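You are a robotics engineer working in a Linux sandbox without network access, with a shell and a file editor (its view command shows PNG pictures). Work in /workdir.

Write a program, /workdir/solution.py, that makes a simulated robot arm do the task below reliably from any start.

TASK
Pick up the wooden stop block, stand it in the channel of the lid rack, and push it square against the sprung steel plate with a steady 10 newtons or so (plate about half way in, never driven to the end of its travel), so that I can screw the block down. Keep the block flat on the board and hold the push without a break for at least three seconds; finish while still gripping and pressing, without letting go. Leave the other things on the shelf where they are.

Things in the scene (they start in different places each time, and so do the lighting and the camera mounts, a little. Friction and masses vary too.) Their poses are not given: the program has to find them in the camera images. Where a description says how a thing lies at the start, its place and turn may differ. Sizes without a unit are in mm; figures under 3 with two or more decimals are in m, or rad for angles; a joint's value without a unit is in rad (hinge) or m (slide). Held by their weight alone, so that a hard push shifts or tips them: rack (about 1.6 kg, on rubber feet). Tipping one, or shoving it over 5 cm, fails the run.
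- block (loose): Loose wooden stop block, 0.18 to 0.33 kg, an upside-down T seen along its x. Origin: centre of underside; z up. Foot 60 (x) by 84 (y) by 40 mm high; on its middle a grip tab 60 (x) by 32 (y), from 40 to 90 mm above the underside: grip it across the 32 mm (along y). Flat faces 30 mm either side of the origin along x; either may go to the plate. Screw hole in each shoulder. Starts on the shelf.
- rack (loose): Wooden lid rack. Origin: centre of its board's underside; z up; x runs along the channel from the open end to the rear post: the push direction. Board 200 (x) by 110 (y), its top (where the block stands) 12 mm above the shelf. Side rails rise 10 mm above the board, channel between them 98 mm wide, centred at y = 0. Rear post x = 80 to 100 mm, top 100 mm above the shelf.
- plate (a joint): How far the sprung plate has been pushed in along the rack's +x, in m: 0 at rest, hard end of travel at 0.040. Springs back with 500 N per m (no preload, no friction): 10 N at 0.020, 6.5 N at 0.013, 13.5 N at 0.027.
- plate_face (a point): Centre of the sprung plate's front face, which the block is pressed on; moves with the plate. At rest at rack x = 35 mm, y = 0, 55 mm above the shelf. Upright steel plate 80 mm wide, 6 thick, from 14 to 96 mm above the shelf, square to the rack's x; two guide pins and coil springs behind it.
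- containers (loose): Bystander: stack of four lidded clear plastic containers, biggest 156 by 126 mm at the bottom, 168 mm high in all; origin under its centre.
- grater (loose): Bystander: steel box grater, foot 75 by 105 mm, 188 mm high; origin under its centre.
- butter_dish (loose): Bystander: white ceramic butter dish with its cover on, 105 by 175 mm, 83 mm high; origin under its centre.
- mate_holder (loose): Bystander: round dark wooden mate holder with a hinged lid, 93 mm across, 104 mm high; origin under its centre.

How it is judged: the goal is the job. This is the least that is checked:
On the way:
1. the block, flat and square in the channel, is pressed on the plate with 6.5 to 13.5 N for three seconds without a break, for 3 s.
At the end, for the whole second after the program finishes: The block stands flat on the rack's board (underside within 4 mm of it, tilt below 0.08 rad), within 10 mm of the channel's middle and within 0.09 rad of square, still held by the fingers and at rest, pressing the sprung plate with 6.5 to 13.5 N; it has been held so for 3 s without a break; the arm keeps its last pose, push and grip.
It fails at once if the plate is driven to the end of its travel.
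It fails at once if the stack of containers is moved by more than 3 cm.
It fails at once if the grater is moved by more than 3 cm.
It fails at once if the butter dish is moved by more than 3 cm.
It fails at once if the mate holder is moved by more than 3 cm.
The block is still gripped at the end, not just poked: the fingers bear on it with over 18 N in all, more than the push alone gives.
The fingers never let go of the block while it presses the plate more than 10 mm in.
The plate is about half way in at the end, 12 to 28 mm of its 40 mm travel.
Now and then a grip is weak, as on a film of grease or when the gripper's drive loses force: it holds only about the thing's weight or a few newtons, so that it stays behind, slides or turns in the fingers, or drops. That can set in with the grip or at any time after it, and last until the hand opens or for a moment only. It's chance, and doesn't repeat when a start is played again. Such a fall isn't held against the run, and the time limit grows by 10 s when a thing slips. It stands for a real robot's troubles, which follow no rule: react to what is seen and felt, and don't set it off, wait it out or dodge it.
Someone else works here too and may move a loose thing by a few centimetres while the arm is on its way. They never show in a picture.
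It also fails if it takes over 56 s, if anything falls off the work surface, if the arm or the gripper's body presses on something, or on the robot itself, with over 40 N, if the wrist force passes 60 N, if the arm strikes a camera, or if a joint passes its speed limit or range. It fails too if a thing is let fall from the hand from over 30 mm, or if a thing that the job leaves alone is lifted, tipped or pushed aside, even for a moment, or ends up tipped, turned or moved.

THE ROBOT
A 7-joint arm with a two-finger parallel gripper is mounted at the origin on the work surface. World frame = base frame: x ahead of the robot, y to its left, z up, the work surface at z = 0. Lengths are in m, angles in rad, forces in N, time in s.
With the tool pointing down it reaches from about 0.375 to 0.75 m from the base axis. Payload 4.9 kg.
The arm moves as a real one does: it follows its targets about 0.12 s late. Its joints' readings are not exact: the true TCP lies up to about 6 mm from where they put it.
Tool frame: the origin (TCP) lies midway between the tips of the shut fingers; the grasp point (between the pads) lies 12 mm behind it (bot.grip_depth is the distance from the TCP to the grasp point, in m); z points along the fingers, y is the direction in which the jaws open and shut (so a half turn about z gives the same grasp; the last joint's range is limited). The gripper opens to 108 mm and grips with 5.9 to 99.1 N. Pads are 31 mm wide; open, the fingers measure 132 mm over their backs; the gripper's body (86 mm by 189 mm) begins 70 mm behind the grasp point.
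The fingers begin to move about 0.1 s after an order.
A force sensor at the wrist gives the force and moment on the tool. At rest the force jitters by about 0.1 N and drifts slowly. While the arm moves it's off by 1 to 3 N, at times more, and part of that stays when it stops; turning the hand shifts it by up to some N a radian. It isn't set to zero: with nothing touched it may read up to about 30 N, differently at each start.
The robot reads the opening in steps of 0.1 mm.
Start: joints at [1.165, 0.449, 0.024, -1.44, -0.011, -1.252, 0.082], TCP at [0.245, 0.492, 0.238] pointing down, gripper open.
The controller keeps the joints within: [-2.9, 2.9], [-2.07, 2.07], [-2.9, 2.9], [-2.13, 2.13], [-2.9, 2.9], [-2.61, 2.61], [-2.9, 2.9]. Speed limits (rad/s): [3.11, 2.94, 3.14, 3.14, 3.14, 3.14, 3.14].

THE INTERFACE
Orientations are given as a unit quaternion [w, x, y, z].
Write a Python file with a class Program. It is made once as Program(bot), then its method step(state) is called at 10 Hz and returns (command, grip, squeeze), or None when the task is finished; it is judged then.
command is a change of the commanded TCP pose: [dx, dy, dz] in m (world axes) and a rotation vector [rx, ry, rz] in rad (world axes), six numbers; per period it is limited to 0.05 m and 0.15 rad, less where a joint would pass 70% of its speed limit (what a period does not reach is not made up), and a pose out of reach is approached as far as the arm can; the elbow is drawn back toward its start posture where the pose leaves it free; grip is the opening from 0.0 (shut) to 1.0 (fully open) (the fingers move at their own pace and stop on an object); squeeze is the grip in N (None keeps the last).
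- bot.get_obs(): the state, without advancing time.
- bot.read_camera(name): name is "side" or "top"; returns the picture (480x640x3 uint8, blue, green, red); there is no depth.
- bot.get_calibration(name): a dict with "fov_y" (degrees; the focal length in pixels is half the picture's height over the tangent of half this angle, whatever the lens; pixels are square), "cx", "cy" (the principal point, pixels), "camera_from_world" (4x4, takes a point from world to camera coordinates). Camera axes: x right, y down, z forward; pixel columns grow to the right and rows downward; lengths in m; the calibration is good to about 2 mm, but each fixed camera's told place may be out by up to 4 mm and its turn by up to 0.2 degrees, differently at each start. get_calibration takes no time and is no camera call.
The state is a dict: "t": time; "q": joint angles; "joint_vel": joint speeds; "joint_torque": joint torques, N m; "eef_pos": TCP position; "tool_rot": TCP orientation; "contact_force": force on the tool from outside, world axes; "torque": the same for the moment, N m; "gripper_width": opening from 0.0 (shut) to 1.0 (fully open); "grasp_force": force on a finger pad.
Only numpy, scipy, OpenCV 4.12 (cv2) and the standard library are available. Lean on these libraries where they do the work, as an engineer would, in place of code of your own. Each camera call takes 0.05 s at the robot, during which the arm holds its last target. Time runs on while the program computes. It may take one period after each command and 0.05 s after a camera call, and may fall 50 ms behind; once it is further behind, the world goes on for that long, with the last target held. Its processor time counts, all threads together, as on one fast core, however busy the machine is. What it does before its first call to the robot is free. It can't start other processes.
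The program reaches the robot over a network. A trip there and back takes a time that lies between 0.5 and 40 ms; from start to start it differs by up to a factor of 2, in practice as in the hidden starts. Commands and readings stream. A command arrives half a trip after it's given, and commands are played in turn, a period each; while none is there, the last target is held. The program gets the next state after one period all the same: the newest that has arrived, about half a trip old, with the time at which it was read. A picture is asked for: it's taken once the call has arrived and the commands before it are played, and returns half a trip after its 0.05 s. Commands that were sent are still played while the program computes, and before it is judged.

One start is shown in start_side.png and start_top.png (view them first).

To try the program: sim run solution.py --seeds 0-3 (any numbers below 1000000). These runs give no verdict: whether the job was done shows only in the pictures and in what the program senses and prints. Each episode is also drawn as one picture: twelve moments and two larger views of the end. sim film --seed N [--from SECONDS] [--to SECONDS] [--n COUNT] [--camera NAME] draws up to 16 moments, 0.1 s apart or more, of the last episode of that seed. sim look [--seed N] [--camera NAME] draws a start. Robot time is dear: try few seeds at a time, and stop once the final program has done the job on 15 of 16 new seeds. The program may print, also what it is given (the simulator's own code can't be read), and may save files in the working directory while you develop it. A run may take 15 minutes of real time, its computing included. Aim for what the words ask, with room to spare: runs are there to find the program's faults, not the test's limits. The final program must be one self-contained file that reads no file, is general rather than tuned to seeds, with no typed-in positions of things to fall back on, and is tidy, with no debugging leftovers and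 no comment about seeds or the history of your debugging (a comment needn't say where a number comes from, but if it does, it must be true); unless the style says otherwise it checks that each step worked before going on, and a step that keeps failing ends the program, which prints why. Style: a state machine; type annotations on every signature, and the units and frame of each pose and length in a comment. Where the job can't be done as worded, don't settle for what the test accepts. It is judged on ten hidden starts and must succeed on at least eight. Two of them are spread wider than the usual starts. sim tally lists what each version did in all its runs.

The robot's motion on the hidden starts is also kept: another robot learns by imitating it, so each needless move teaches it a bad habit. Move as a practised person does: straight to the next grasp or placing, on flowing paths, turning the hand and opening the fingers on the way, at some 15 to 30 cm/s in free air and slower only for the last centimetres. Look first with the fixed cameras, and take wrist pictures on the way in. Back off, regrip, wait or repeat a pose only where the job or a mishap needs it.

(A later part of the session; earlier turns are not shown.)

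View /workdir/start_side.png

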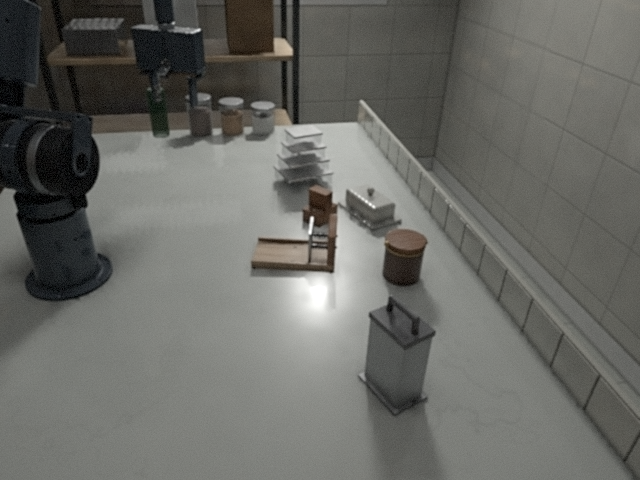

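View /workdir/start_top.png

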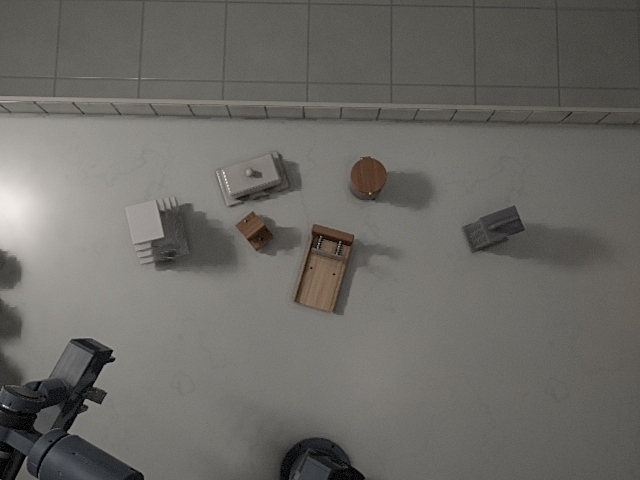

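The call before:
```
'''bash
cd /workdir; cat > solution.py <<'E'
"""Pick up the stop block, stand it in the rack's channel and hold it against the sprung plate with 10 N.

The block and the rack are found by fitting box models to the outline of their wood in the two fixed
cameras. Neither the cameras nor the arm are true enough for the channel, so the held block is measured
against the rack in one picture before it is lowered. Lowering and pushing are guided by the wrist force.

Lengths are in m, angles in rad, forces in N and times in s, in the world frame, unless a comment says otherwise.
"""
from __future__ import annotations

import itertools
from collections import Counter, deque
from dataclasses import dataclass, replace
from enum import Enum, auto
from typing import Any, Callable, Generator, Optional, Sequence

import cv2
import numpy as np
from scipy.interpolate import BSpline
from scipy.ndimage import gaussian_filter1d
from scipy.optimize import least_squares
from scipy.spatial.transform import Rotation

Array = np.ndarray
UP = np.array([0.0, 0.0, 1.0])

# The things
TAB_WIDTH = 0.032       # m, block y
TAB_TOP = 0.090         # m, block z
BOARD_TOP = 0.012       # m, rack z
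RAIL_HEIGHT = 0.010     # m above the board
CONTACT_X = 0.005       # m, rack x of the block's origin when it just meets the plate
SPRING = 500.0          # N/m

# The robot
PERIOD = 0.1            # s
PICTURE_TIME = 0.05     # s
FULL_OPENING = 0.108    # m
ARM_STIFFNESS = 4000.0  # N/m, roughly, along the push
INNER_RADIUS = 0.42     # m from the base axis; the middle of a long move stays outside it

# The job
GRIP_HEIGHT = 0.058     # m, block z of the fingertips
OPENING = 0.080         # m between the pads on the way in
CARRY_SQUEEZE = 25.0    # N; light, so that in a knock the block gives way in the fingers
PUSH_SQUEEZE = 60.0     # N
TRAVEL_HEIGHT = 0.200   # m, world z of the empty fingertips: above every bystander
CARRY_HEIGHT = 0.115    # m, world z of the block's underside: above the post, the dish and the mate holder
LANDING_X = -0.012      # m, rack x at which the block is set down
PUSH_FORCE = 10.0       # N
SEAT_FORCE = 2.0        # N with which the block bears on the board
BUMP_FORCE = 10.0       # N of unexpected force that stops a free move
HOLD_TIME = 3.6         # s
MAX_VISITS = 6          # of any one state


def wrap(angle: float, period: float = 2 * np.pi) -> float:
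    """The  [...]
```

```text
seed 0: ran (19.43 s, 1.18 s of it while the program computed)
  peaks (forces smoothed over 0.04 s; joint_speed as a share of its limit): {'wrist_N': 18.78, 'joint_speed': 0.28}
  printed:
      >0.0 REACH off [  0.   0. -58.] rack [ 540.8 -240.8] -0.484
      >3.4 GRASP off [  0.   0. -58.] rack [ 541.6 -241.2] -0.494
      >4.0 CARRY off [  2.5  -0.4 -57.8] rack [ 541.6 -241.2] -0.494
      >7.8 LOWER off [  2.9  -2.5 -57.8] rack [ 541.1 -241. ] -0.495
    8.5 s, LOWER: the block landed 6 mm early; gripping anew
      >8.5 RELEASE off [  2.9  -2.5 -57.8] rack [ 541.1 -241. ] -0.495
    9.0 s, FIND: found the block in the channel Fit(pose=Pose(pos=array([ 0.53225716, -0.23608704,  0.012     ]), yaw=np.float64(-0.49322520289154953), pitch=np.float64(0.0), roll=np.float64(0.0)), matched=17.445632526087998, share=0.9129987694647193)
      >9.0 REACH off [  2.9  -2.5 -57.8] rack [ 540.1 -241.6] -0.493
      >9.4 GRASP off [  2.9  -2.5 -57.8] rack [ 540.1 -241.6] -0.493
      >10.0 PUSH off [  1.4  -1.7 -57.7] rack [ 540.1 -241.6] -0.493
    11.8 s, PUSH: the block gives way in the fingers
      >11.8 EASE_OFF off [  1.4  -1.7 -57.7] rack [ 540.1 -241.6] -0.493
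      >12.3 RELEASE off [  1.4  -1.7 -57.7] rack [ 540.1 -241.6] -0.493
    12.8 s, FIND: the block is not to be seen from the side
      >12.8 STAND_CLEAR off [  1.4  -1.7 -57.7] rack [ 545.3 -243.4] -0.502
      >15.8 LOOK off [  1.4  -1.7 -57.7] rack [ 545.3 -242.5] -0.495
    16.2 s, LOOK: the block is not to be seen standing on the shelf
    16.6 s, LOOK: the block is not to be seen standing on the shelf
    16.9 s, LOOK: the block is not to be seen standing on the shelf
    17.3 s, LOOK: the block is not to be seen standing on the shelf
    17.7 s, LOOK: the block is not to be seen standing on the shelf
    18.1 s, LOOK: the block is not to be seen standing on the shelf
    18.1 s, LOOK: giving up: LOOK was tried 6 times
      >18.1 FAILED off [  1.4  -1.7 -57.7] rack [ 545.4 -242.4] -0.496
seed 1: ran (28.82 s, 0.42 s of it while the program computed)
  peaks (forces smoothed over 0.04 s; joint_speed as a share of its limit): {'wrist_N': 10.9, 'joint_speed': 0.21}
  printed:
      >0.0 REACH off [  0.   0. -58.] rack [535.2 229.9] 0.444
      >4.4 GRASP off [  0.   0. -58.] rack [536.6 229.2] 0.439
      >5.0 CARRY off [  0.7  -0.8 -57.8] rack [536.6 229.2] 0.439
      >8.5 LOWER off [  0.6   2.7 -57.8] rack [536.3 229.2] 0.44
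      >9.6 PUSH off [  0.6   2.7 -57.8] rack [536.3 229.2] 0.44
    11.2 s, PUSH: the block gives way in the fingers
      >11.2 EASE_OFF off [  0.6   2.7 -57.8] rack [536.3 229.2] 0.44
      >11.7 RELEASE off [  0.6   2.7 -57.8] rack [536.3 229.2] 0.44
    12.3 s, FIND: found the block in the channel Fit(pose=Pose(pos=array([0.55044107, 0.23544085, 0.012     ]), yaw=np.float64(0.4333291288035269), pitch=np.float64(0.0), roll=np.float64(0.0)), matched=34.94615647536568, share=0.8815395441971512)
      >12.3 REACH off [  0.6   2.7 -57.8] rack [542.5 232.2] 0.433
      >12.6 GRASP off [  0.6   2.7 -57.8] rack [542.5 232.2] 0.433
      >13.2 PUSH off [  0.7   2.8 -57.9] rack [542.5 232.2] 0.433
    14.3 s, PUSH: the block gives way in the fingers
      >14.3 EASE_OFF off [  0.7   2.8 -57.9] rack [542.5 232.2] 0.433
      >14.8 RELEASE off [  0.7   2.8 -57.9] rack [542.5 232.2] 0.433
    15.4 s, FIND: found the block in the channel Fit(pose=Pose(pos=array([0.55675063, 0.23789953, 0.012     ]), yaw=np.float64(0.42294579217199774), pitch=np.float64(0.0), roll=np.float64(0.0)), matched=36.41025659217946, share=0.9200828832464862)
      >15.4 REACH off [  0.7   2.8 -57.9] rack [546.7 234.4] 0.423
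      >15.6 GRASP off [  0.7   2.8 -57.9] rack [546.7 234.4] 0.423
      >16.2 PUSH off [ -0.    2.4 -58. ] rack [546.7 234.4] 0.423
    17.3 s, PUSH: the block gives way in the fingers
      >17.3 EASE_OFF off [ -0.    2.4 -58. ] rack [546.7 234.4] 0.423
      >17.7 RELEASE off [ -0.    2.4 -58. ] rack [546.7 234.4] 0.423
    18.3 s, FIND: found the block in the channel Fit(pose=Pose(pos=array([0.56023704, 0.23904454, 0.012     ]), yaw=np.float64(0.4153732339891143), pitch=np.float64(0.0), roll=np.float64(0.0)), matched=40.76187877363476, share=0.9770491254044855)
      >18.3 REACH off [ -0.    2.4 -58. ] rack [550.3 236. ] 0.415
      >18.6 GRASP off [ -0.    2.4 -58. ] rack [550.3 236. ] 0.415
      >19.2 PUSH off [ -0.8   2.1 -58. ] rack [550.3 236. ] 0.415
    20.2 s, PUSH: the block gives way in the fingers
      >20.2 EASE_OFF off [ -0.8   2.1 -58. ] rack [550.3 236. ] 0.415
      >20.8 RELEASE off [ -0.8   2.1 -58. ] rack [550.3 236. ] 0.415
    21.4 s, FIND: found the block in the channel Fit(pose=Pose(pos=array([0.56349932, 0.24011161, 0.012     ]), yaw=np.float64(0.4077118461204633), pitch=np.float64(0.0), roll=np.float64(0.0)), matched=34.609881264927736, share=0.8542375894428618)
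      >21.4 REACH off [ -0.8   2.1 -58. ] rack [554.1 237.7] 0.408
      >21.6 GRASP off [ -0.8   2.1 -58. ] rack [554.1 237.7] 0.408
      >22.2 PUSH off [ -1.2   1.9 -58.1] rack [554.1 237.7] 0.408
    23.3 s, PUSH: the block gives way in the fingers
      >23.3 EASE_OFF off [ -1.2   1.9 -58.1] rack [554.1 237.7] 0.408
      >23.8 RELEASE off [ -1.2   1.9 -58.1] rack [554.1 237.7] 0.408
    24.4 s, FIND: found the block in the channel Fit(pose=Pose(pos=array([0.56703489, 0.24142453, 0.012     ]), yaw=np.float64(0.4037948132649237), pitch=np.float64(0.0), roll=np.float64(0.0)), matched=35.84258299838889, share=0.8857583487595897)
      >24.4 REACH off [ -1.2   1.9 -58.1] rack [556.6 238.1] 0.404
      >24.6 GRASP off [ -1.2   1.9 -58.1] rack [556.6 238.1] 0.404
      >25.1 PUSH off [ -1.8   1.7 -58.1] rack [556.6 238.1] 0.404
    26.2 s, PUSH: the block gives way in the fingers
      >26.2 EASE_OFF off [ -1.8   1.7 -58.1] rack [556.6 238.1] 0.404
      >26.8 RELEASE off [ -1.8   1.7 -58.1] rack [556.6 238.1] 0.404
    27.4 s, FIND: found the block in the channel Fit(pose=Pose(pos=array([0.56732171, 0.24127084, 0.012     ]), yaw=np.float64(0.4016974199895179), pitch=np.float64(0.0), roll=np.float64(0.0)), matched=37.082282087018704, share=0.9443329419695332)
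    27.4 s, FIND: giving up: REACH was tried 6 times
      >27.4 FAILED off [ -1.8   1.7 -58.1] rack [558.8 239.1] 0.402
seed 2: ran (23.97 s, 1.01 s of it while the program computed)
  peaks (forces smoothed over 0.04 s; joint_speed as a share of its limit): {'wrist_N': 8.88, 'joint_speed': 0.21}; upsets: ['block was moved 19 mm at 1.6 s']
  printed:
      >0.0 REACH off [  0.   0. -58.] rack [ 589.  -154.5] -0.408
      >2.9 GRASP off [  0.   0. -58.] rack [ 590.  -154.6] -0.404
      >3.5 CARRY off [  1.5  -1.  -57.7] rack [ 590.  -154.6] -0.404
      >7.3 LOWER off [ -0.9   8.2 -57.7] rack [ 589.9 -154.9] -0.406
      >8.5 PUSH off [ -0.9   8.2 -57.7] rack [ 589.9 -154.9] -0.406
    9.9 s, PUSH: the block gives way in the fingers
      >9.9 EASE_OFF off [ -0.9   8.2 -57.7] rack [ 589.9 -154.9] -0.406
      >10.3 RELEASE off [ -0.9   8.2 -57.7] rack [ 589.9 -154.9] -0.406
    10.9 s, FIND: found the block in the channel Fit(pose=Pose(pos=array([ 0.6011259 , -0.16031604,  0.012     ]), yaw=np.float64(-0.42732231394990366), pitch=np.float64(0.0), roll=np.float64(0.0)), matched=24.505091089531348, share=0.7808768174435222)
      >10.9 REACH off [ -0.9   8.2 -57.7] rack [ 599.3 -158.2] -0.427
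      >11.1 GRASP off [ -0.9   8.2 -57.7] rack [ 599.3 -158.2] -0.427
      >11.7 PUSH off [ -0.9   8.3 -58.2] rack [ 599.3 -158.2] -0.427
    12.8 s, PUSH: the block gives way in the fingers
      >12.8 EASE_OFF off [ -0.9   8.3 -58.2] rack [ 599.3 -158.2] -0.427
      >13.3 RELEASE off [ -0.9   8.3 -58.2] rack [ 599.3 -158.2] -0.427
    13.9 s, FIND: found the block in the channel Fit(pose=Pose(pos=array([ 0.60742969, -0.16364382,  0.012     ]), yaw=np.float64(-0.4276988802317791), pitch=np.float64(0.0), roll=np.float64(0.0)), matched=24.953553873548994, share=0.7565592981214687)
      >13.9 REACH off [ -0.9   8.3 -58.2] rack [ 605.  -161.3] -0.428
      >14.1 GRASP off [ -0.9   8.3 -58.2] rack [ 605.  -161.3] -0.428
      >14.7 PUSH off [ -0.8   8.2 -58.1] rack [ 605.  -161.3] -0.428
    16.0 s, PUSH: the block gives way in the fingers
      >16.0 EASE_OFF off [ -0.8   8.2 -58.1] rack [ 605.  -161.3] -0.428
      >16.5 RELEASE off [ -0.8   8.2 -58.1] rack [ 605.  -161.3] -0.428
    17.1 s, FIND: the block is not to be seen from the side
      >17.1 STAND_CLEAR off [ -0.8   8.2 -58.1] rack [ 608.1 -163. ] -0.43
      >20.1 LOOK off [ -0.8   8.2 -58.1] rack [ 607.8 -161.8] -0.427
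    20.6 s, LOOK: the block is not to be seen standing on the shelf
    21.0 s, LOOK: the block is not to be seen standing on the shelf
    21.4 s, LOOK: the block is not to be seen standing on the shelf
    21.8 s, LOOK: the block is not to be seen standing on the shelf
    22.2 s, LOOK: the block is not to be seen standing on the shelf
    22.6 s, LOOK: the block is not to be seen standing on the shelf
    22.6 s, LOOK: giving up: LOOK was tried 6 times
      >22.6 FAILED off [ -0.8   8.2 -58.1] rack [ 607.8 -161.9] -0.427
seed 0 drawn, picture: /workdir/pics/film_54_0.png
seed 1 drawn, picture: /workdir/pics/film_54_1.png
seed 2 drawn, picture: /workdir/pics/film_54_2.png
3 run
seed 35: ran (16.8 s, 0.23 s of it while the program computed)
  peaks (forces smoothed over 0.04 s; joint_speed as a share of its limit): {'wrist_N': 11.91, 'joint_speed': 0.28}; upsets: ['block was moved 22 mm at 2.8 s']
  printed:
      >0.0 REACH off [  0.   0. -58.] rack [450.1  24.7] 0.452
      >4.7 GRASP off [  0.   0. -58.] rack [452.1  23.7] 0.44
      >5.3 CARRY off [  0.4   0.9 -58. ] rack [452.1  23.7] 0.44
      >8.8 LOWER off [  1.4  -6.6 -58. ] rack [449.8  22.7] 0.435
      >9.9 PUSH off [  1.4  -6.6 -58. ] rack [449.8  22.7] 0.435
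      >11.6 HOLD off [  1.4  -6.6 -58. ] rack [449.8  22.7] 0.435
    15.4 s, HOLD: held for 3.6 s at 7.4 N, plate 20 mm in, seen 19.7 37 0.90
      >15.4 DONE off [  1.4  -6.6 -58. ] rack [449.8  22.7] 0.435
seed 35 drawn, picture: /workdir/pics/film_55_35.png
1 run
   pic top 0.000 0.067
   pic side 0.067 0.142
0.00 REACH  [247.6 488.9 238.1] 1.11 lag [2.0 3.9 0.4] -0.001 F [0.0 0.0 0.0] M [0.0 0.0 0.0] w 108.0 g 0.0
0.42 REACH  [255.1 479.0 237.0] 1.11 lag [ 7.6 14.9  1.5] -0.005 F [-0.1  0.5 -0.2] M [3.6 0.3 0.5] w 108.0 g 0.0
0.52 REACH  [267.4 462.8 235.3] 1.12 lag [16.2 30.8  3.1] -0.011 F [ 0.7  1.1 -0.2] M [10.0 -6.3  0.1] w 102.6 g 0.0
0.62 REACH  [283.7 441.2 232.9] 1.14 lag [24.7 46.1  4.3] -0.025 F [ 0.6  2.1 -0.3] M [12.9 -5.3 -0.7] w 90.4 g 0.0
0.72 REACH  [300.6 419.0 230.3] 1.16 lag [30.9 54.3  5.4] -0.040 F [-0.4  1.7 -0.0] M [ 9.5 -5.8  0.3] w 81.4 g 0.0
0.82 REACH  [317.4 396.8 227.6] 1.19 lag [34.3 56.5  6.3] -0.051 F [-0.4  2.2  0.7] M [ 5.9 -4.5  1.0] w 80.2 g 0.0
0.92 REACH  [334.2 374.6 224.8] 1.22 lag [36.1 55.6  7.0] -0.060 F [-0.6  0.4 -1.4] M [ 0.7 -0.3 -0.7] w 80.0 g 0.0
1.02 REACH  [351.1 352.4 221.8] 1.25 lag [37.7 54.3  7.5] -0.067 F [ 0.7 -0.8 -0.2] M [ 1.4 -0.8  0.0] w 80.0 g 0.0
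1.12 REACH  [367.9 330.2 218.6] 1.28 lag [39.4 53.1  7.9] -0.071 F [0.6 1.2 0.0] M [ 2.0 -2.6  2.2] w 80.0 g 0.0
1.22 REACH  [384.7 308.1 215.3] 1.31 lag [41.0 51.7  8.3] -0.074 F [ 0.9 -0.7 -1.0] M [ 1.0 -1.9 -0.1] w 80.0 g 0.0
1.32 REACH  [401.4 286.0 211.7] 1.34 lag [42.6 50.4  8.8] -0.076 F [-0.2  1.7 -0.7] M [ 2.0 -2.8  0.2] w 80.0 g 0.0
1.42 REACH  [418.2 263.9 207.8] 1.37 lag [44.1 49.0  9.6] -0.076 F [ 0.0  0.9 -1.3] M [ 2.5 -2.1  0.8] w 80.0 g 0.0
1.52 REACH  [434.9 241.8 203.6] 1.40 lag [45.6 47.5 10.9] -0.075 F [ 1.4 -0.1 -0.2] M [ 3.1 -2.7  0.0] w 80.0 g 0.0
1.62 REACH  [451.6 219.8 198.9] 1.43 lag [46.9 46.0 12.0] -0.073 F [1.1 0.8 0.8] M [ 1.9 -2.2  1.4] w 80.0 g 0.0
1.72 REACH  [468.2 197.9 193.6] 1.46 lag [47.6 45.0 12.8] -0.070 F [ 1.7 -0.0 -0.3] M [ 1.2 -1.0  0.8] w 80.0 g 0.0
1.82 REACH  [484.7 176.1 187.5] 1.49 lag [48.3 43.8 14.3] -0.066 F [ 0.6  0.7 -0.9] M [ 1.6 -5.0  1.1] w 80.0 g 0.0
1.92 REACH  [501.0 154.7 179.9] 1.51 lag [48.4 42.1 17.0] -0.060 F [ 0.1 -0.8  0.6] M [ 0.5 -3.1  0.5] w 80.0 g 0.0
2.02 REACH  [515.0 136.1 170.7] 1.53 lag [45.7 38.7 20.4] -0.051 F [-0.1  0.2  0.4] M [ 1.6 -3.1 -0.1] w 80.0 g 0.0
2.12 REACH  [523.6 124.8 160.7] 1.53 lag [36.3 30.3 23.3] -0.038 F [-0.4  0.8  1.3] M [-0.5 -2.5  1.8] w 80.0 g 0.0
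2.22 REACH  [525.7 122.0 151.2] 1.54 lag [20.2 17.2 24.2] -0.025 F [-1.4  0.9  0.5] M [-4.5  2.8  0.6] w 80.0 g 0.0
2.32 REACH  [525.7 122.0 136.5] 1.54 lag [ 5.9  6.3 28.8] -0.018 F [ 0.0 -0.2  1.4] M [-7.9  6.9  0.6] w 80.0 g 0.0
   pic side 2.417 2.492
2.42 REACH  [525.4 122.2 121.2] 1.54 lag [-0.2  0.4 34.2] -0.011 F [-0.6 -0.5  0.6] M [-4.2  3.7  0.3] w 80.0 g 0.0
2.64 REACH  [525.2 122.3 108.1] 1.54 lag [ 0.1  0.0 28.0] 0.001 F [-0.0  0.4  0.7] M [ 3.8 -4.5 -0.3] w 80.0 g 0.0
2.74 REACH  [525.2 122.3  96.9] 1.54 lag [ 0.5 -1.5 31.0] 0.001 F [ 1.0 -0.3 -0.1] M [ 0.0 -6.3  0.5] w 80.0 g 0.0
2.84 REACH  [525.2 122.3  87.4] 1.54 lag [ 0.2 -0.3 26.5] 0.002 F [-0.3  0.5 -0.1] M [ 2.8 -3.5  0.7] w 80.0 g 0.0
2.94 REACH  [525.2 122.3  79.3] 1.54 lag [ 0.5  0.4 21.6] 0.002 F [ 0.7 -0.4 -0.4] M [ 1.0 -6.3  0.5] w 80.0 g 0.0
3.04 REACH  [525.2 122.3  72.4] 1.54 lag [ 0.4  0.3 18.3] 0.001 F [0.2 0.3 0.5] M [-0.1 -6.8  1.8] w 80.0 g 0.0
3.14 REACH  [525.2 122.3  66.5] 1.54 lag [ 0.2  0.1 15.7] 0.001 F [-0.1  0.3 -0.0] M [ 2.0 -3.7  0.5] w 80.0 g 0.0
3.24 REACH  [525.2 122.3  61.5] 1.54 lag [ 0.1 -0.0 13.6] 0.000 F [-0.2 -0.0  0.2] M [ 1.3 -5.3  0.0] w 80.0 g 0.0
3.34 REACH  [525.2 122.3  58.0] 1.54 lag [ 0.0 -0.1 10.9] 0.000 F [-0.4  0.2 -0.3] M [ 0.4 -5.8 -2.2] w 80.0 g 0.0
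3.44 GRASP  [525.2 122.3  58.0] 1.54 lag [ 0.0 -0.1  5.6] 0.000 F [0.0 0.5 0.2] M [ 1.0 -4.8  0.1] w 80.0 g 0.0
3.54 GRASP  [525.2 122.3  58.0] 1.54 lag [0.0 0.0 1.6] 0.000 F [ 0.1  0.1 -0.9] M [ 0.6 -6.1  0.3] w 80.0 g 0.0
3.64 GRASP  [525.2 122.3  58.0] 1.54 lag [0.0 0.2 0.1] -0.000 F [-0.1  0.5 -0.6] M [ 1.5 -6.2  0.2] w 74.6 g 0.0
3.74 GRASP  [525.2 122.3  58.0] 1.54 lag [ 0.2 -0.0  0.0] -0.000 F [-0.1  0.4 -0.1] M [ 0.6 -6.0  2.1] w 62.5 g 0.0
3.84 GRASP  [525.2 122.3  58.0] 1.54 lag [ 0.2  0.0 -0.1] -0.001 F [-0.0  0.3 -0.1] M [ 0.7 -5.1  0.4] w 49.3 g 0.0
3.94 GRASP  [525.2 122.3  58.0] 1.54 lag [ 0.2  0.1 -0.1] -0.000 F [-0.6  4.3  0.3] M [52.7  8.4 -0.1] w 36.1 g 0.4
   pic side 4.042 4.117
4.04 CARRY  [525.2 122.2  62.4] 1.54 lag [ 0.2  0.1 -4.6] -0.000 F [0.5 0.5 3.6] M [ 28.8 -16.9  -1.3] w 32.1 g 25.0
4.22 CARRY  [525.2 122.0  74.8] 1.54 lag [  0.4  -0.0 -16.8] -0.000 F [ 0.1 -0.1 -2.5] M [-0.3 -6.0  1.6] w 32.1 g 25.0
4.32 CARRY  [525.2 120.7  95.2] 1.53 lag [  1.2   1.2 -35.0] 0.011 F [ 0.1  0.4 -3.9] M [ 3.1 -4.8 -0.0] w 32.1 g 25.0
4.42 CARRY  [525.2 116.6 122.0] 1.45 lag [  4.9   2.0 -52.4] 0.089 F [ 0.3  1.2 -3.9] M [ 1.1 -2.4  0.2] w 32.1 g 25.0
4.52 CARRY  [525.3 108.0 147.8] 1.33 lag [ 12.8   4.0 -60.5] 0.194 F [ 0.9  0.2 -4.4] M [  4.4 -12.6   1.3] w 32.1 g 25.0
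4.62 CARRY  [525.4  95.7 164.4] 1.23 lag [ 20.9   7.8 -52.7] 0.246 F [ 0.2  0.1 -2.9] M [ 6.3 -9.7  2.0] w 32.1 g 25.0
4.72 CARRY  [525.6  81.0 171.9] 1.13 lag [ 27.4  12.4 -34.1] 0.245 F [-0.4  0.7 -1.2] M [ 5.9 -8.8  0.4] w 32.1 g 25.0
4.82 CARRY  [525.7  62.0 172.8] 1.02 lag [ 33.2  19.6 -14.6] 0.257 F [ 0.3  0.2 -1.4] M [ 5.4 -5.8  0.2] w 32.1 g 25.0
4.92 CARRY  [525.9  41.8 172.8] 0.88 lag [35.6 28.3 -3.3] 0.287 F [ 0.8  0.2 -0.7] M [ 9.5 -5.5  2.1] w 32.1 g 25.0
5.02 CARRY  [526.1  22.4 172.8] 0.75 lag [33.1 34.6  0.5] 0.306 F [ 0.4 -0.8 -2.7] M [8.6 0.2 1.4] w 32.1 g 25.0
5.12 CARRY  [526.3   3.3 172.8] 0.62 lag [27.7 38.1  1.6] 0.312 F [-0.9  0.9 -2.9] M [1.7 3.6 3.0] w 32.1 g 25.0
5.22 CARRY  [526.5 -15.5 172.8] 0.49 lag [21.8 40.3  1.6] 0.313 F [ 0.6 -1.8 -2.2] M [-0.7  6.5  1.8] w 32.1 g 24.9
5.32 CARRY  [526.6 -34.3 172.8] 0.36 lag [16.2 42.5  1.5] 0.313 F [ 0.5 -0.4 -3.9] M [-0.3  5.9  1.0] w 32.1 g 24.9
5.42 CARRY  [526.8 -53.5 172.8] 0.23 lag [10.7 44.5  1.5] 0.313 F [-0.2  1.0 -3.8] M [0.7 8.5 2.3] w 32.1 g 25.0
5.52 CARRY  [527.0 -73.1 172.8] 0.10 lag [ 4.9 46.3  1.5] 0.313 F [-1.0 -1.0 -0.7] M [-2.2  7.8  3.3] w 32.1 g 25.0
5.62 CARRY  [527.2 -93.7 172.8] -0.02 lag [-1.2 48.2  1.5] 0.312 F [-0.4  0.8 -2.1] M [-3.1  8.8  4.7] w 32.1 g 25.0
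5.72 CARRY  [ 527.4 -115.8  172.8] -0.15 lag [-7.8 50.2  1.5] 0.312 F [ 1.0 -1.6 -1.2] M [-4.1  9.9  4.2] w 32.1 g 24.9
5.82 CARRY  [ 527.6 -140.3  172.8] -0.28 lag [-15.4  52.9   1.5] 0.312 F [ 0.8 -0.9 -1.8] M [-5.0  9.9  4.3] w 32.1 g 25.0
5.92 CARRY  [ 527.9 -167.5  172.8] -0.40 lag [-23.8  56.0   1.5] 0.301 F [ 1.2 -0.0 -1.3] M [-3.6 11.1  6.4] w 32.1 g 25.0
6.02 CARRY  [ 528.1 -191.3  172.8] -0.47 lag [-27.8  54.5   1.6] 0.245 F [-0.0  0.6 -1.5] M [-2.8 13.4  7.0] w 32.1 g 25.0
   pic side 6.117 6.200
6.12 CARRY  [ 527.9 -210.6  169.3] -0.48 lag [-24.6  48.6   5.1] 0.133 F [-0.1 -0.0 -2.0] M [-10.1   9.7   7.6] w 32.1 g 25.0
6.30 CARRY  [ 527.7 -226.0  163.3] -0.49 lag [-16.1  30.1  10.1] 0.022 F [-0.1 -1.6 -2.1] M [-13.1  15.6   6.8] w 32.1 g 25.0
6.40 CARRY  [ 527.6 -232.6  154.9] -0.49 lag [-13.5  26.5  16.7] 0.017 F [ 0.1  0.5 -2.4] M [ 0.6 11.5  9.2] w 32.1 g 25.0
6.50 CARRY  [ 527.6 -232.8  144.0] -0.49 lag [-6.4 13.4 22.8] 0.011 F [ 0.1 -1.9 -2.3] M [-19.0   4.9   9.2] w 32.1 g 25.0
6.60 CARRY  [ 527.6 -232.8  133.1] -0.49 lag [-1.4  3.4 26.1] 0.003 F [ 1.0 -2.2 -1.9] M [-24.4   5.6   8.4] w 32.1 g 25.0
6.70 CARRY  [ 527.6 -232.8  123.7] -0.49 lag [ 0.2  0.6 25.1] 0.001 F [ 2.0 -0.3 -1.5] M [-15.0   8.5   8.9] w 32.1 g 25.0
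6.80 CARRY  [ 527.6 -232.8  115.8] -0.49 lag [-0.2  1.0 21.8] 0.001 F [ 0.3 -0.7 -2.7] M [-8.9 12.5  8.5] w 32.1 g 25.0
6.90 CARRY  [ 527.6 -232.8  109.0] -0.49 lag [-0.3  1.2 18.4] 0.002 F [ 0.2 -0.5 -1.2] M [-7.5 11.7  8.3] w 32.1 g 25.0
7.00 CARRY  [ 527.6 -232.8  103.2] -0.49 lag [-0.1  0.9 15.7] 0.001 F [ 0.5 -0.2 -2.3] M [-9.7 12.1  7.9] w 32.1 g 25.0
7.10 CARRY  [ 527.6 -232.8   98.3] -0.49 lag [-0.1  0.6 13.4] 0.001 F [ 0.5  0.1 -1.9] M [-9.7 12.4  8.2] w 32.1 g 25.0
7.20 CARRY  [ 527.6 -232.8   94.2] -0.49 lag [ 0.0  0.3 11.5] 0.000 F [ 0.3 -0.3 -2.3] M [-8.5 11.7  8.8] w 32.1 g 25.0
7.30 CARRY  [ 527.6 -232.8   90.6] -0.49 lag [0.1 0.1 9.8] 0.000 F [ 0.6 -0.5 -2.6] M [-10.2  12.6   9.0] w 32.1 g 25.0
7.40 CARRY  [ 527.6 -232.8   87.6] -0.49 lag [0.0 0.1 8.3] 0.000 F [ 0.4 -0.2 -1.7] M [-9.6 11.5  8.9] w 32.1 g 25.0
7.50 CARRY  [ 527.6 -232.8   85.0] -0.49 lag [0.1 0.0 7.1] 0.000 F [ 0.5 -0.2 -2.1] M [-9.7 11.5  8.2] w 32.1 g 25.0
7.60 CARRY  [ 527.6 -232.8   82.8] -0.49 lag [0.1 0.1 6.1] -0.000 F [ 0.6 -0.1 -2.6] M [-8.1 12.7  8.8] w 32.1 g 25.0
7.70 CARRY  [ 527.6 -232.8   82.8] -0.49 lag [0.1 0.0 3.3] -0.000 F [ 0.4 -0.1 -2.6] M [-8.5 12.5  8.9] w 32.1 g 25.0
7.80 LOWER  [ 527.6 -232.8   81.4] -0.49 lag [0.0 0.0 2.4] -0.000 F [ 0.6  0.2 -2.5] M [-10.0  12.4   8.2] w 32.1 g 25.0
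7.90 LOWER  [ 527.6 -232.8   80.0] -0.49 lag [-0.2 -0.0  2.3] -0.000 F [ 0.4  0.0 -2.1] M [-10.2  11.8   8.3] w 32.1 g 25.0
8.00 LOWER  [ 527.6 -232.8   78.6] -0.49 lag [-0.2 -0.1  2.6] 0.000 F [ 0.5 -0.3 -1.6] M [-6.5 10.7  8.3] w 32.1 g 18.4
8.10 LOWER  [ 527.6 -232.8   77.2] -0.49 lag [-0.1  0.0  2.9] 0.000 F [ 0.6  0.0 -1.9] M [-8.8 10.6  8.6] w 32.1 g 25.0
8.20 LOWER  [ 527.6 -232.8   75.8] -0.49 lag [-0.0  0.0  3.1] 0.000 F [ 0.4 -0.3 -2.1] M [-8.0 12.6  7.9] w 32.1 g 25.0
8.30 LOWER  [ 527.6 -232.8   74.4] -0.49 lag [0.0 0.0 3.2] 0.000 F [ 0.7 -0.4 -2.1] M [-9.5 12.3  9.5] w 32.1 g 25.0
8.40 LOWER  [ 527.6 -232.8   73.0] -0.49 lag [0.0 0.0 3.3] -0.000 F [ 0.5 -0.5 -1.9] M [-8.7 12.3  8.9] w 32.1 g 25.0
8.50 RELEASE [ 527.6 -232.8   75.5] -0.49 lag [0.0 0.1 0.0] 0.000 F [-3.5  2.0 15.0] M [ 2.0 83.2  2.6] w 32.1 g 25.0
8.60 RELEASE [ 527.6 -232.8   75.5] -0.49 lag [ 0.3  0.0 -0.1] 0.000 F [-4.5  1.9 18.2] M [ -5.4 105.2   1.4] w 32.1 g 25.0
8.70 RELEASE [ 527.6 -232.8   75.5] -0.49 lag [ 0.5  0.1 -0.2] 0.000 F [ 0.3 -0.4 -0.0] M [-9.6 13.2  8.6] w 37.4 g 0.0
8.80 RELEASE [ 527.6 -232.8   75.5] -0.49 lag [0.5 0.0 0.0] 0.000 F [ 0.6 -0.2  0.1] M [-8.3 11.5  8.4] w 49.6 g 0.0
8.90 RELEASE [ 527.6 -232.8   75.5] -0.49 lag [ 0.3 -0.0  0.0] -0.000 F [ 0.5 -0.4 -0.0] M [-8.4 11.5  8.7] w 62.7 g 0.0
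   pic side 9.000 9.083
9.00 REACH  [ 528.6 -233.3   72.2] -0.49 lag [-1.1 -0.1  3.3] -0.001 F [ 0.5 -0.5  0.2] M [-9.8 12.5  9.6] w 75.6 g 0.0
9.28 REACH  [ 529.3 -233.6   70.0] -0.49 lag [-1.8 -0.2  5.5] -0.002 F [ 0.3 -0.4  0.4] M [-8.9 14.8  8.8] w 80.0 g 0.0
9.38 GRASP  [ 529.3 -233.6   70.0] -0.49 lag [-0.6 -0.0  4.4] -0.001 F [ 0.6 -0.2  0.4] M [-9.5 10.9 10.3] w 80.0 g 0.0
9.47 GRASP  [ 529.3 -233.6   70.0] -0.49 lag [-0.1  0.2  1.7] -0.000 F [ 0.9 -0.5  0.1] M [-8.7 10.3  8.9] w 80.0 g 0.0
9.57 GRASP  [ 529.3 -233.6   70.0] -0.49 lag [-0.2  0.1  0.1] -0.000 F [ 0.6 -0.3 -0.2] M [-9.7 12.3  8.7] w 74.6 g 0.0
9.68 GRASP  [ 529.3 -233.6   70.0] -0.49 lag [-0.2 -0.1 -0.5] -0.000 F [ 0.7 -0.7  0.3] M [-10.9  11.1   9.1] w 62.5 g 0.0
9.78 GRASP  [ 529.3 -233.6   70.0] -0.49 lag [-0.3 -0.0 -0.7] -0.000 F [ 0.6 -0.6  0.1] M [-9.7 11.4  9.1] w 49.3 g 0.0
9.88 GRASP  [ 529.3 -233.6   70.0] -0.49 lag [-0.1  0.0 -0.4] -0.000 F [ 0.5 -0.4  0.1] M [-9.4 10.6  8.9] w 36.1 g 0.0
   pic side 9.975 10.050
9.97 PUSH   [ 529.3 -233.6   70.0] -0.49 lag [-0.2  0.1 -0.3] -0.000 F [ 0.5 -0.6 -1.7] M [-12.4   8.7   8.9] w 32.1 g 25.0
10.15 PUSH   [ 530.2 -234.1   69.9] -0.49 lag [-1.1  0.1 -0.1] -0.000 F [ 0.6 -0.3 -2.1] M [-9.0 11.4  8.3] w 32.0 g 60.0
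10.25 PUSH   [ 532.0 -235.0   69.9] -0.49 lag [-3.0 -0.0 -0.0] -0.000 F [ 0.2 -0.6 -2.0] M [-10.5  13.8   8.3] w 32.0 g 60.0
10.35 PUSH   [ 534.6 -236.4   69.8] -0.49 lag [-5.6  0.0 -0.1] 0.000 F [ 0.5 -0.7 -2.6] M [-8.8 15.2  8.8] w 32.0 g 60.0
10.45 PUSH   [ 537.3 -237.8   69.8] -0.49 lag [-6.6  0.1  0.7] 0.000 F [-0.0  0.0 -2.5] M [-8.5 14.8  8.3] w 32.0 g 60.0
10.55 PUSH   [ 539.9 -239.3   69.8] -0.49 lag [-6.7  0.1  0.9] 0.000 F [ 0.6 -0.3 -2.0] M [-9.4 12.3 10.4] w 32.0 g 60.0
10.65 PUSH   [ 542.5 -240.7   69.7] -0.49 lag [-6.9  0.1  0.4] -0.000 F [ 0.9 -0.5 -1.9] M [-8.7 12.1  9.7] w 32.0 g 60.0
10.75 PUSH   [ 545.2 -242.1   69.7] -0.49 lag [-7.0 -0.0  0.1] -0.000 F [ 0.4 -0.8 -1.9] M [-8.3 14.9  9.7] w 32.0 g 60.0
10.85 PUSH   [ 547.8 -243.5   69.6] -0.49 lag [-7.1  0.0  0.1] -0.000 F [ 0.3 -0.7 -2.5] M [-8.2 12.3 10.2] w 32.0 g 60.0
10.95 PUSH   [ 550.5 -244.9   69.6] -0.49 lag [-7.1  0.0  0.1] 0.000 F [ 0.2 -0.3 -2.4] M [-6.2 27.9 11.2] w 32.0 g 60.0
11.05 PUSH   [ 553.1 -246.4   69.6] -0.49 lag [-7.6  0.1  0.0] 0.000 F [-1.6  0.4  0.1] M [-5.9 71.8 15.5] w 32.0 g 60.0
11.15 PUSH   [ 555.7 -247.8   69.6] -0.49 lag [-7.8  0.1 -0.0] 0.000 F [-3.9 -0.0  0.6] M [ -2.7 105.6  21.4] w 32.0 g 60.0
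11.25 PUSH   [ 558.3 -249.2   69.6] -0.49 lag [-7.9  0.1 -0.1] 0.000 F [-5.3  0.5  2.3] M [  4.1 145.7  26.7] w 32.0 g 60.0
11.35 PUSH   [ 559.7 -249.9   69.7] -0.49 lag [-6.8  0.1 -0.1] 0.001 F [-7.1  0.5  3.9] M [  7.5 181.4  33.0] w 32.0 g 60.0
11.45 PUSH   [ 560.7 -250.4   69.8] -0.49 lag [-5.5  0.2 -0.2] 0.001 F [-7.9  0.6  4.8] M [ 12.3 211.6  37.6] w 32.0 g 60.0
11.55 PUSH   [ 561.2 -250.7   69.9] -0.49 lag [-4.3  0.2 -0.3] 0.001 F [-9.0  1.1  5.7] M [ 15.7 233.3  38.8] w 32.0 g 60.0
11.65 PUSH   [ 562.2 -251.2   70.0] -0.49 lag [-4.2  0.1 -0.4] 0.001 F [-7.7  0.0  3.0] M [ -7.8 195.7  37.3] w 32.0 g 60.0
11.75 EASE_OFF [ 559.5 -249.8   70.0] -0.49 lag [ 0.2 -0.2 -0.4] 0.000 F [-5.8 -0.8 -0.1] M [-14.5 151.4  26.0] w 32.0 g 60.0
11.85 EASE_OFF [ 556.9 -248.4   70.0] -0.49 lag [ 4.1 -0.2 -0.5] -0.000 F [-5.3 -0.5  0.8] M [-15.4 131.9  18.2] w 32.0 g 60.0
11.95 EASE_OFF [ 554.3 -247.0   70.1] -0.49 lag [ 6.7 -0.2 -0.6] 0.000 F [-3.2  0.2  4.3] M [-10.2  94.8  29.0] w 32.0 g 60.0
12.05 EASE_OFF [ 551.6 -245.6   70.1] -0.49 lag [ 7.2 -0.3 -0.6] -0.000 F [-3.3  1.0  1.6] M [ 6.4 92.7 33.4] w 32.0 g 60.0
12.15 EASE_OFF [ 549.0 -244.1   70.1] -0.49 lag [ 6.9 -0.3 -0.5] -0.001 F [-2.1  0.5 -1.7] M [ 0.8 85.0 22.8] w 32.0 g 60.0
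12.25 EASE_OFF [ 546.3 -242.7   70.0] -0.49 lag [ 7.0 -0.3 -0.4] -0.001 F [-1.9 -0.3 -2.7] M [-19.6  68.4  14.8] w 32.0 g 60.0
12.35 RELEASE [ 546.3 -242.7   70.0] -0.49 lag [ 4.5 -0.1 -0.2] -0.000 F [-0.3 -0.0 -2.5] M [-13.8  40.7  12.9] w 32.0 g 60.0
12.45 RELEASE [ 546.3 -242.7   70.0] -0.49 lag [2.0 0.2 0.1] 0.000 F [-0.1 -0.4 -2.1] M [-6.2 14.7  8.2] w 32.0 g 60.0
12.55 RELEASE [ 546.3 -242.7   70.0] -0.49 lag [1.0 0.0 0.6] -0.000 F [ 0.6 -0.1  0.3] M [-9.0 12.2  8.8] w 37.3 g 0.0
12.65 RELEASE [ 546.3 -242.7   70.0] -0.49 lag [0.8 0.2 0.6] 0.000 F [ 0.8 -0.1  0.0] M [-8.9 11.8 10.0] w 49.5 g 0.0
12.75 RELEASE [ 546.3 -242.7   70.0] -0.49 lag [0.4 0.5 0.2] 0.001 F [ 0.5 -0.3  0.2] M [-7.4 10.6  8.7] w 62.6 g 0.0
   pic side 12.850 12.925
12.85 STAND_CLEAR [ 546.3 -242.7   74.4] -0.49 lag [ 0.2  0.3 -4.4] 0.000 F [ 0.6 -0.2 -0.0] M [-7.1 10.8  7.9] w 75.6 g 0.0
13.10 STAND_CLEAR [ 546.3 -242.7   86.8] -0.49 lag [  0.2   0.1 -16.7] -0.000 F [ 1.0  0.0 -0.4] M [-7.7  8.3  8.8] w 80.0 g 0.0
13.20 STAND_CLEAR [ 546.3 -242.7  107.2] -0.49 lag [ -0.9  -0.1 -34.6] -0.000 F [ 0.3 -0.4 -0.8] M [-9.0 12.1  8.4] w 80.0 g 0.0
13.30 STAND_CLEAR [ 546.3 -242.7  134.4] -0.49 lag [ -1.0  -0.1 -52.4] 0.000 F [ 1.3  0.0 -2.0] M [-9.4 10.5  7.5] w 80.0 g 0.0
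13.40 STAND_CLEAR [ 546.3 -242.7  162.4] -0.49 lag [ -0.5  -0.0 -62.7] -0.000 F [ 1.0 -0.0 -1.4] M [-10.1  12.4   9.0] w 80.0 g 0.0
13.50 STAND_CLEAR [ 546.3 -242.7  187.9] -0.49 lag [ -0.2   0.1 -63.7] 0.000 F [-0.3 -0.1 -1.0] M [-8.3 11.1  8.6] w 80.0 g 0.0
13.60 STAND_CLEAR [ 546.3 -242.7  205.5] -0.49 lag [  0.4   0.1 -53.4] 0.000 F [ 0.1 -0.0 -1.3] M [-8.4 11.0  8.6] w 80.0 g 0.0
13.70 STAND_CLEAR [ 546.3 -242.7  214.7] -0.49 lag [  0.8   0.1 -36.1] 0.000 F [ 0.5 -0.6  0.4] M [-10.4  12.7   8.3] w 80.0 g 0.0
13.80 STAND_CLEAR [ 544.7 -238.9  218.1] -0.49 lag [  4.2  -2.5 -18.7] 0.000 F [ 0.6 -1.8  2.1] M [-9.4 13.9  9.1] w 80.0 g 0.0
13.90 STAND_CLEAR [ 539.7 -227.0  220.9] -0.49 lag [ 14.0 -10.5  -9.0] -0.000 F [ 0.5 -1.3  1.3] M [-11.6  10.2   9.4] w 80.0 g 0.0
14.00 STAND_CLEAR [ 531.6 -207.5  223.3] -0.49 lag [ 27.9 -22.7  -6.5] -0.002 F [ 1.1 -1.0  1.2] M [-16.8   3.2   7.9] w 80.0 g 0.0
14.10 STAND_CLEAR [ 521.0 -182.1  225.2] -0.49 lag [ 41.0 -34.1  -6.4] -0.002 F [ 0.9 -1.1  1.2] M [-19.2   1.4   8.2] w 80.0 g 0.0
14.20 STAND_CLEAR [ 510.2 -156.3  226.6] -0.49 lag [ 48.5 -40.2  -5.4] -0.002 F [ 1.1 -0.8 -0.0] M [-15.8   4.3   7.9] w 80.0 g 0.0
14.30 STAND_CLEAR [ 499.4 -130.5  227.5] -0.49 lag [ 51.2 -42.1  -3.7] -0.001 F [ 0.7 -0.0  0.3] M [-12.0   7.3   7.8] w 80.0 g 0.0
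14.40 STAND_CLEAR [ 488.6 -104.7  228.3] -0.49 lag [ 51.7 -42.0  -2.2] 0.000 F [ 1.9 -1.4 -0.2] M [-10.1   9.1   8.1] w 80.0 g 0.0
14.50 STAND_CLEAR [477.7 -78.9 228.8] -0.49 lag [ 51.7 -41.7  -1.3] 0.001 F [0.6 0.6 0.8] M [-9.2 11.6  8.2] w 80.0 g 0.0
14.60 STAND_CLEAR [466.9 -53.0 229.2] -0.49 lag [ 51.7 -41.7  -0.9] 0.001 F [ 0.3 -0.0  0.1] M [-8.4 10.8  7.9] w 80.0 g 0.0
14.70 STAND_CLEAR [456.8 -28.8 229.5] -0.49 lag [ 50.4 -40.7  -0.5] 0.001 F [ 0.6 -0.1 -0.8] M [-8.9 10.3  9.1] w 80.0 g 0.0
14.80 STAND_CLEAR [448.1  -8.1 229.7] -0.49 lag [ 46.2 -37.6  -0.2] 0.000 F [ 0.4 -0.5  0.9] M [-9.9 13.5  7.8] w 80.0 g 0.0
14.90 STAND_CLEAR [440.8   9.5 229.8] -0.49 lag [ 40.0 -32.7   0.0] 0.000 F [-0.3 -1.2 -0.8] M [-7.0 15.1  8.8] w 80.0 g 0.0
15.00 STAND_CLEAR [434.5  24.5 229.9] -0.49 lag [ 33.9 -27.6   0.3] 0.001 F [ 0.0 -0.8 -0.6] M [-5.7 14.5  8.5] w 80.0 g 0.0
15.10 STAND_CLEAR [429.2  37.2 229.9] -0.49 lag [ 28.7 -23.5   0.3] 0.001 F [-0.6  0.6  0.8] M [-6.4 15.9  8.9] w 80.0 g 0.0
15.20 STAND_CLEAR [424.6  48.1 230.0] -0.49 lag [ 24.3 -20.1   0.3] 0.001 F [ 0.7 -0.4 -0.2] M [-6.8 13.3  7.2] w 80.0 g 0.0
15.30 STAND_CLEAR [420.8  57.3 230.0] -0.49 lag [ 20.6 -17.2   0.3] 0.001 F [-0.0 -0.5 -0.4] M [-8.6 13.1  8.2] w 80.0 g 0.0
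15.40 STAND_CLEAR [417.5  65.1 230.0] -0.49 lag [ 17.5 -14.7   0.3] 0.001 F [ 0.6 -0.4  0.6] M [-8.2 12.4  8.5] w 80.0 g 0.0
15.50 STAND_CLEAR [414.7  71.8 230.0] -0.49 lag [ 15.1 -12.5   0.2] 0.000 F [ 0.8 -0.5  0.6] M [-8.2 10.7  8.6] w 80.0 g 0.0
15.60 STAND_CLEAR [413.2  75.4 230.0] -0.49 lag [11.2 -9.2  0.1] 0.000 F [ 1.2 -0.4  0.1] M [-7.4 10.8  7.5] w 80.0 g 0.0
15.70 STAND_CLEAR [413.2  75.4 230.0] -0.49 lag [ 5.4 -4.4 -0.0] 0.000 F [ 0.4 -0.0  0.2] M [-6.5 14.8  7.1] w 80.0 g 0.0
   pic top 15.800 15.883
   pic side 15.883 15.958
15.80 LOOK   [413.2  75.4 230.0] -0.49 lag [ 1.4 -0.8  0.0] 0.002 F [ 0.1  0.4 -0.1] M [-4.6 16.3  8.4] w 80.0 g 0.0
   pic top 16.183 16.258
   pic side 16.258 16.333
16.18 LOOK   [413.2  75.4 230.0] -0.49 lag [ 0.2 -0.3  0.2] -0.000 F [ 0.5 -0.3  0.0] M [-8.1 11.7  9.1] w 80.0 g 0.0
   pic top 16.558 16.642
   pic side 16.642 16.717
16.56 LOOK   [413.2  75.4 230.0] -0.49 lag [-0.0 -0.1  0.0] -0.000 F [ 0.5 -0.4 -0.1] M [-8.8 10.6  8.6] w 80.0 g 0.0
   pic top 16.942 17.017
   pic side 17.017 17.092
16.94 LOOK   [413.2  75.4 230.0] -0.49 lag [0.0 0.1 0.0] 0.000 F [ 0.5 -0.4 -0.1] M [-9.0  9.4  8.0] w 80.0 g 0.0
   pic top 17.325 17.408
   pic side 17.408 17.483
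17.32 LOOK   [413.2  75.4 230.0] -0.49 lag [0.1 0.1 0.0] 0.000 F [ 0.5 -0.3 -0.2] M [-9.6 10.8  8.1] w 80.0 g 0.0
   pic top 17.717 17.792
   pic side 17.792 17.867
17.72 LOOK   [413.2  75.4 230.0] -0.49 lag [0.1 0.1 0.0] 0.000 F [ 0.2 -0.4 -0.3] M [-9.7 11.4  7.7] w 80.0 g 0.0
18.11 FAILED [413.2  75.4 230.0] -0.49 lag [0.1 0.1 0.0] 0.000 F [ 0.5 -0.4 -0.2] M [-10.0  10.2   9.3] w 80.0 g 0.0
```

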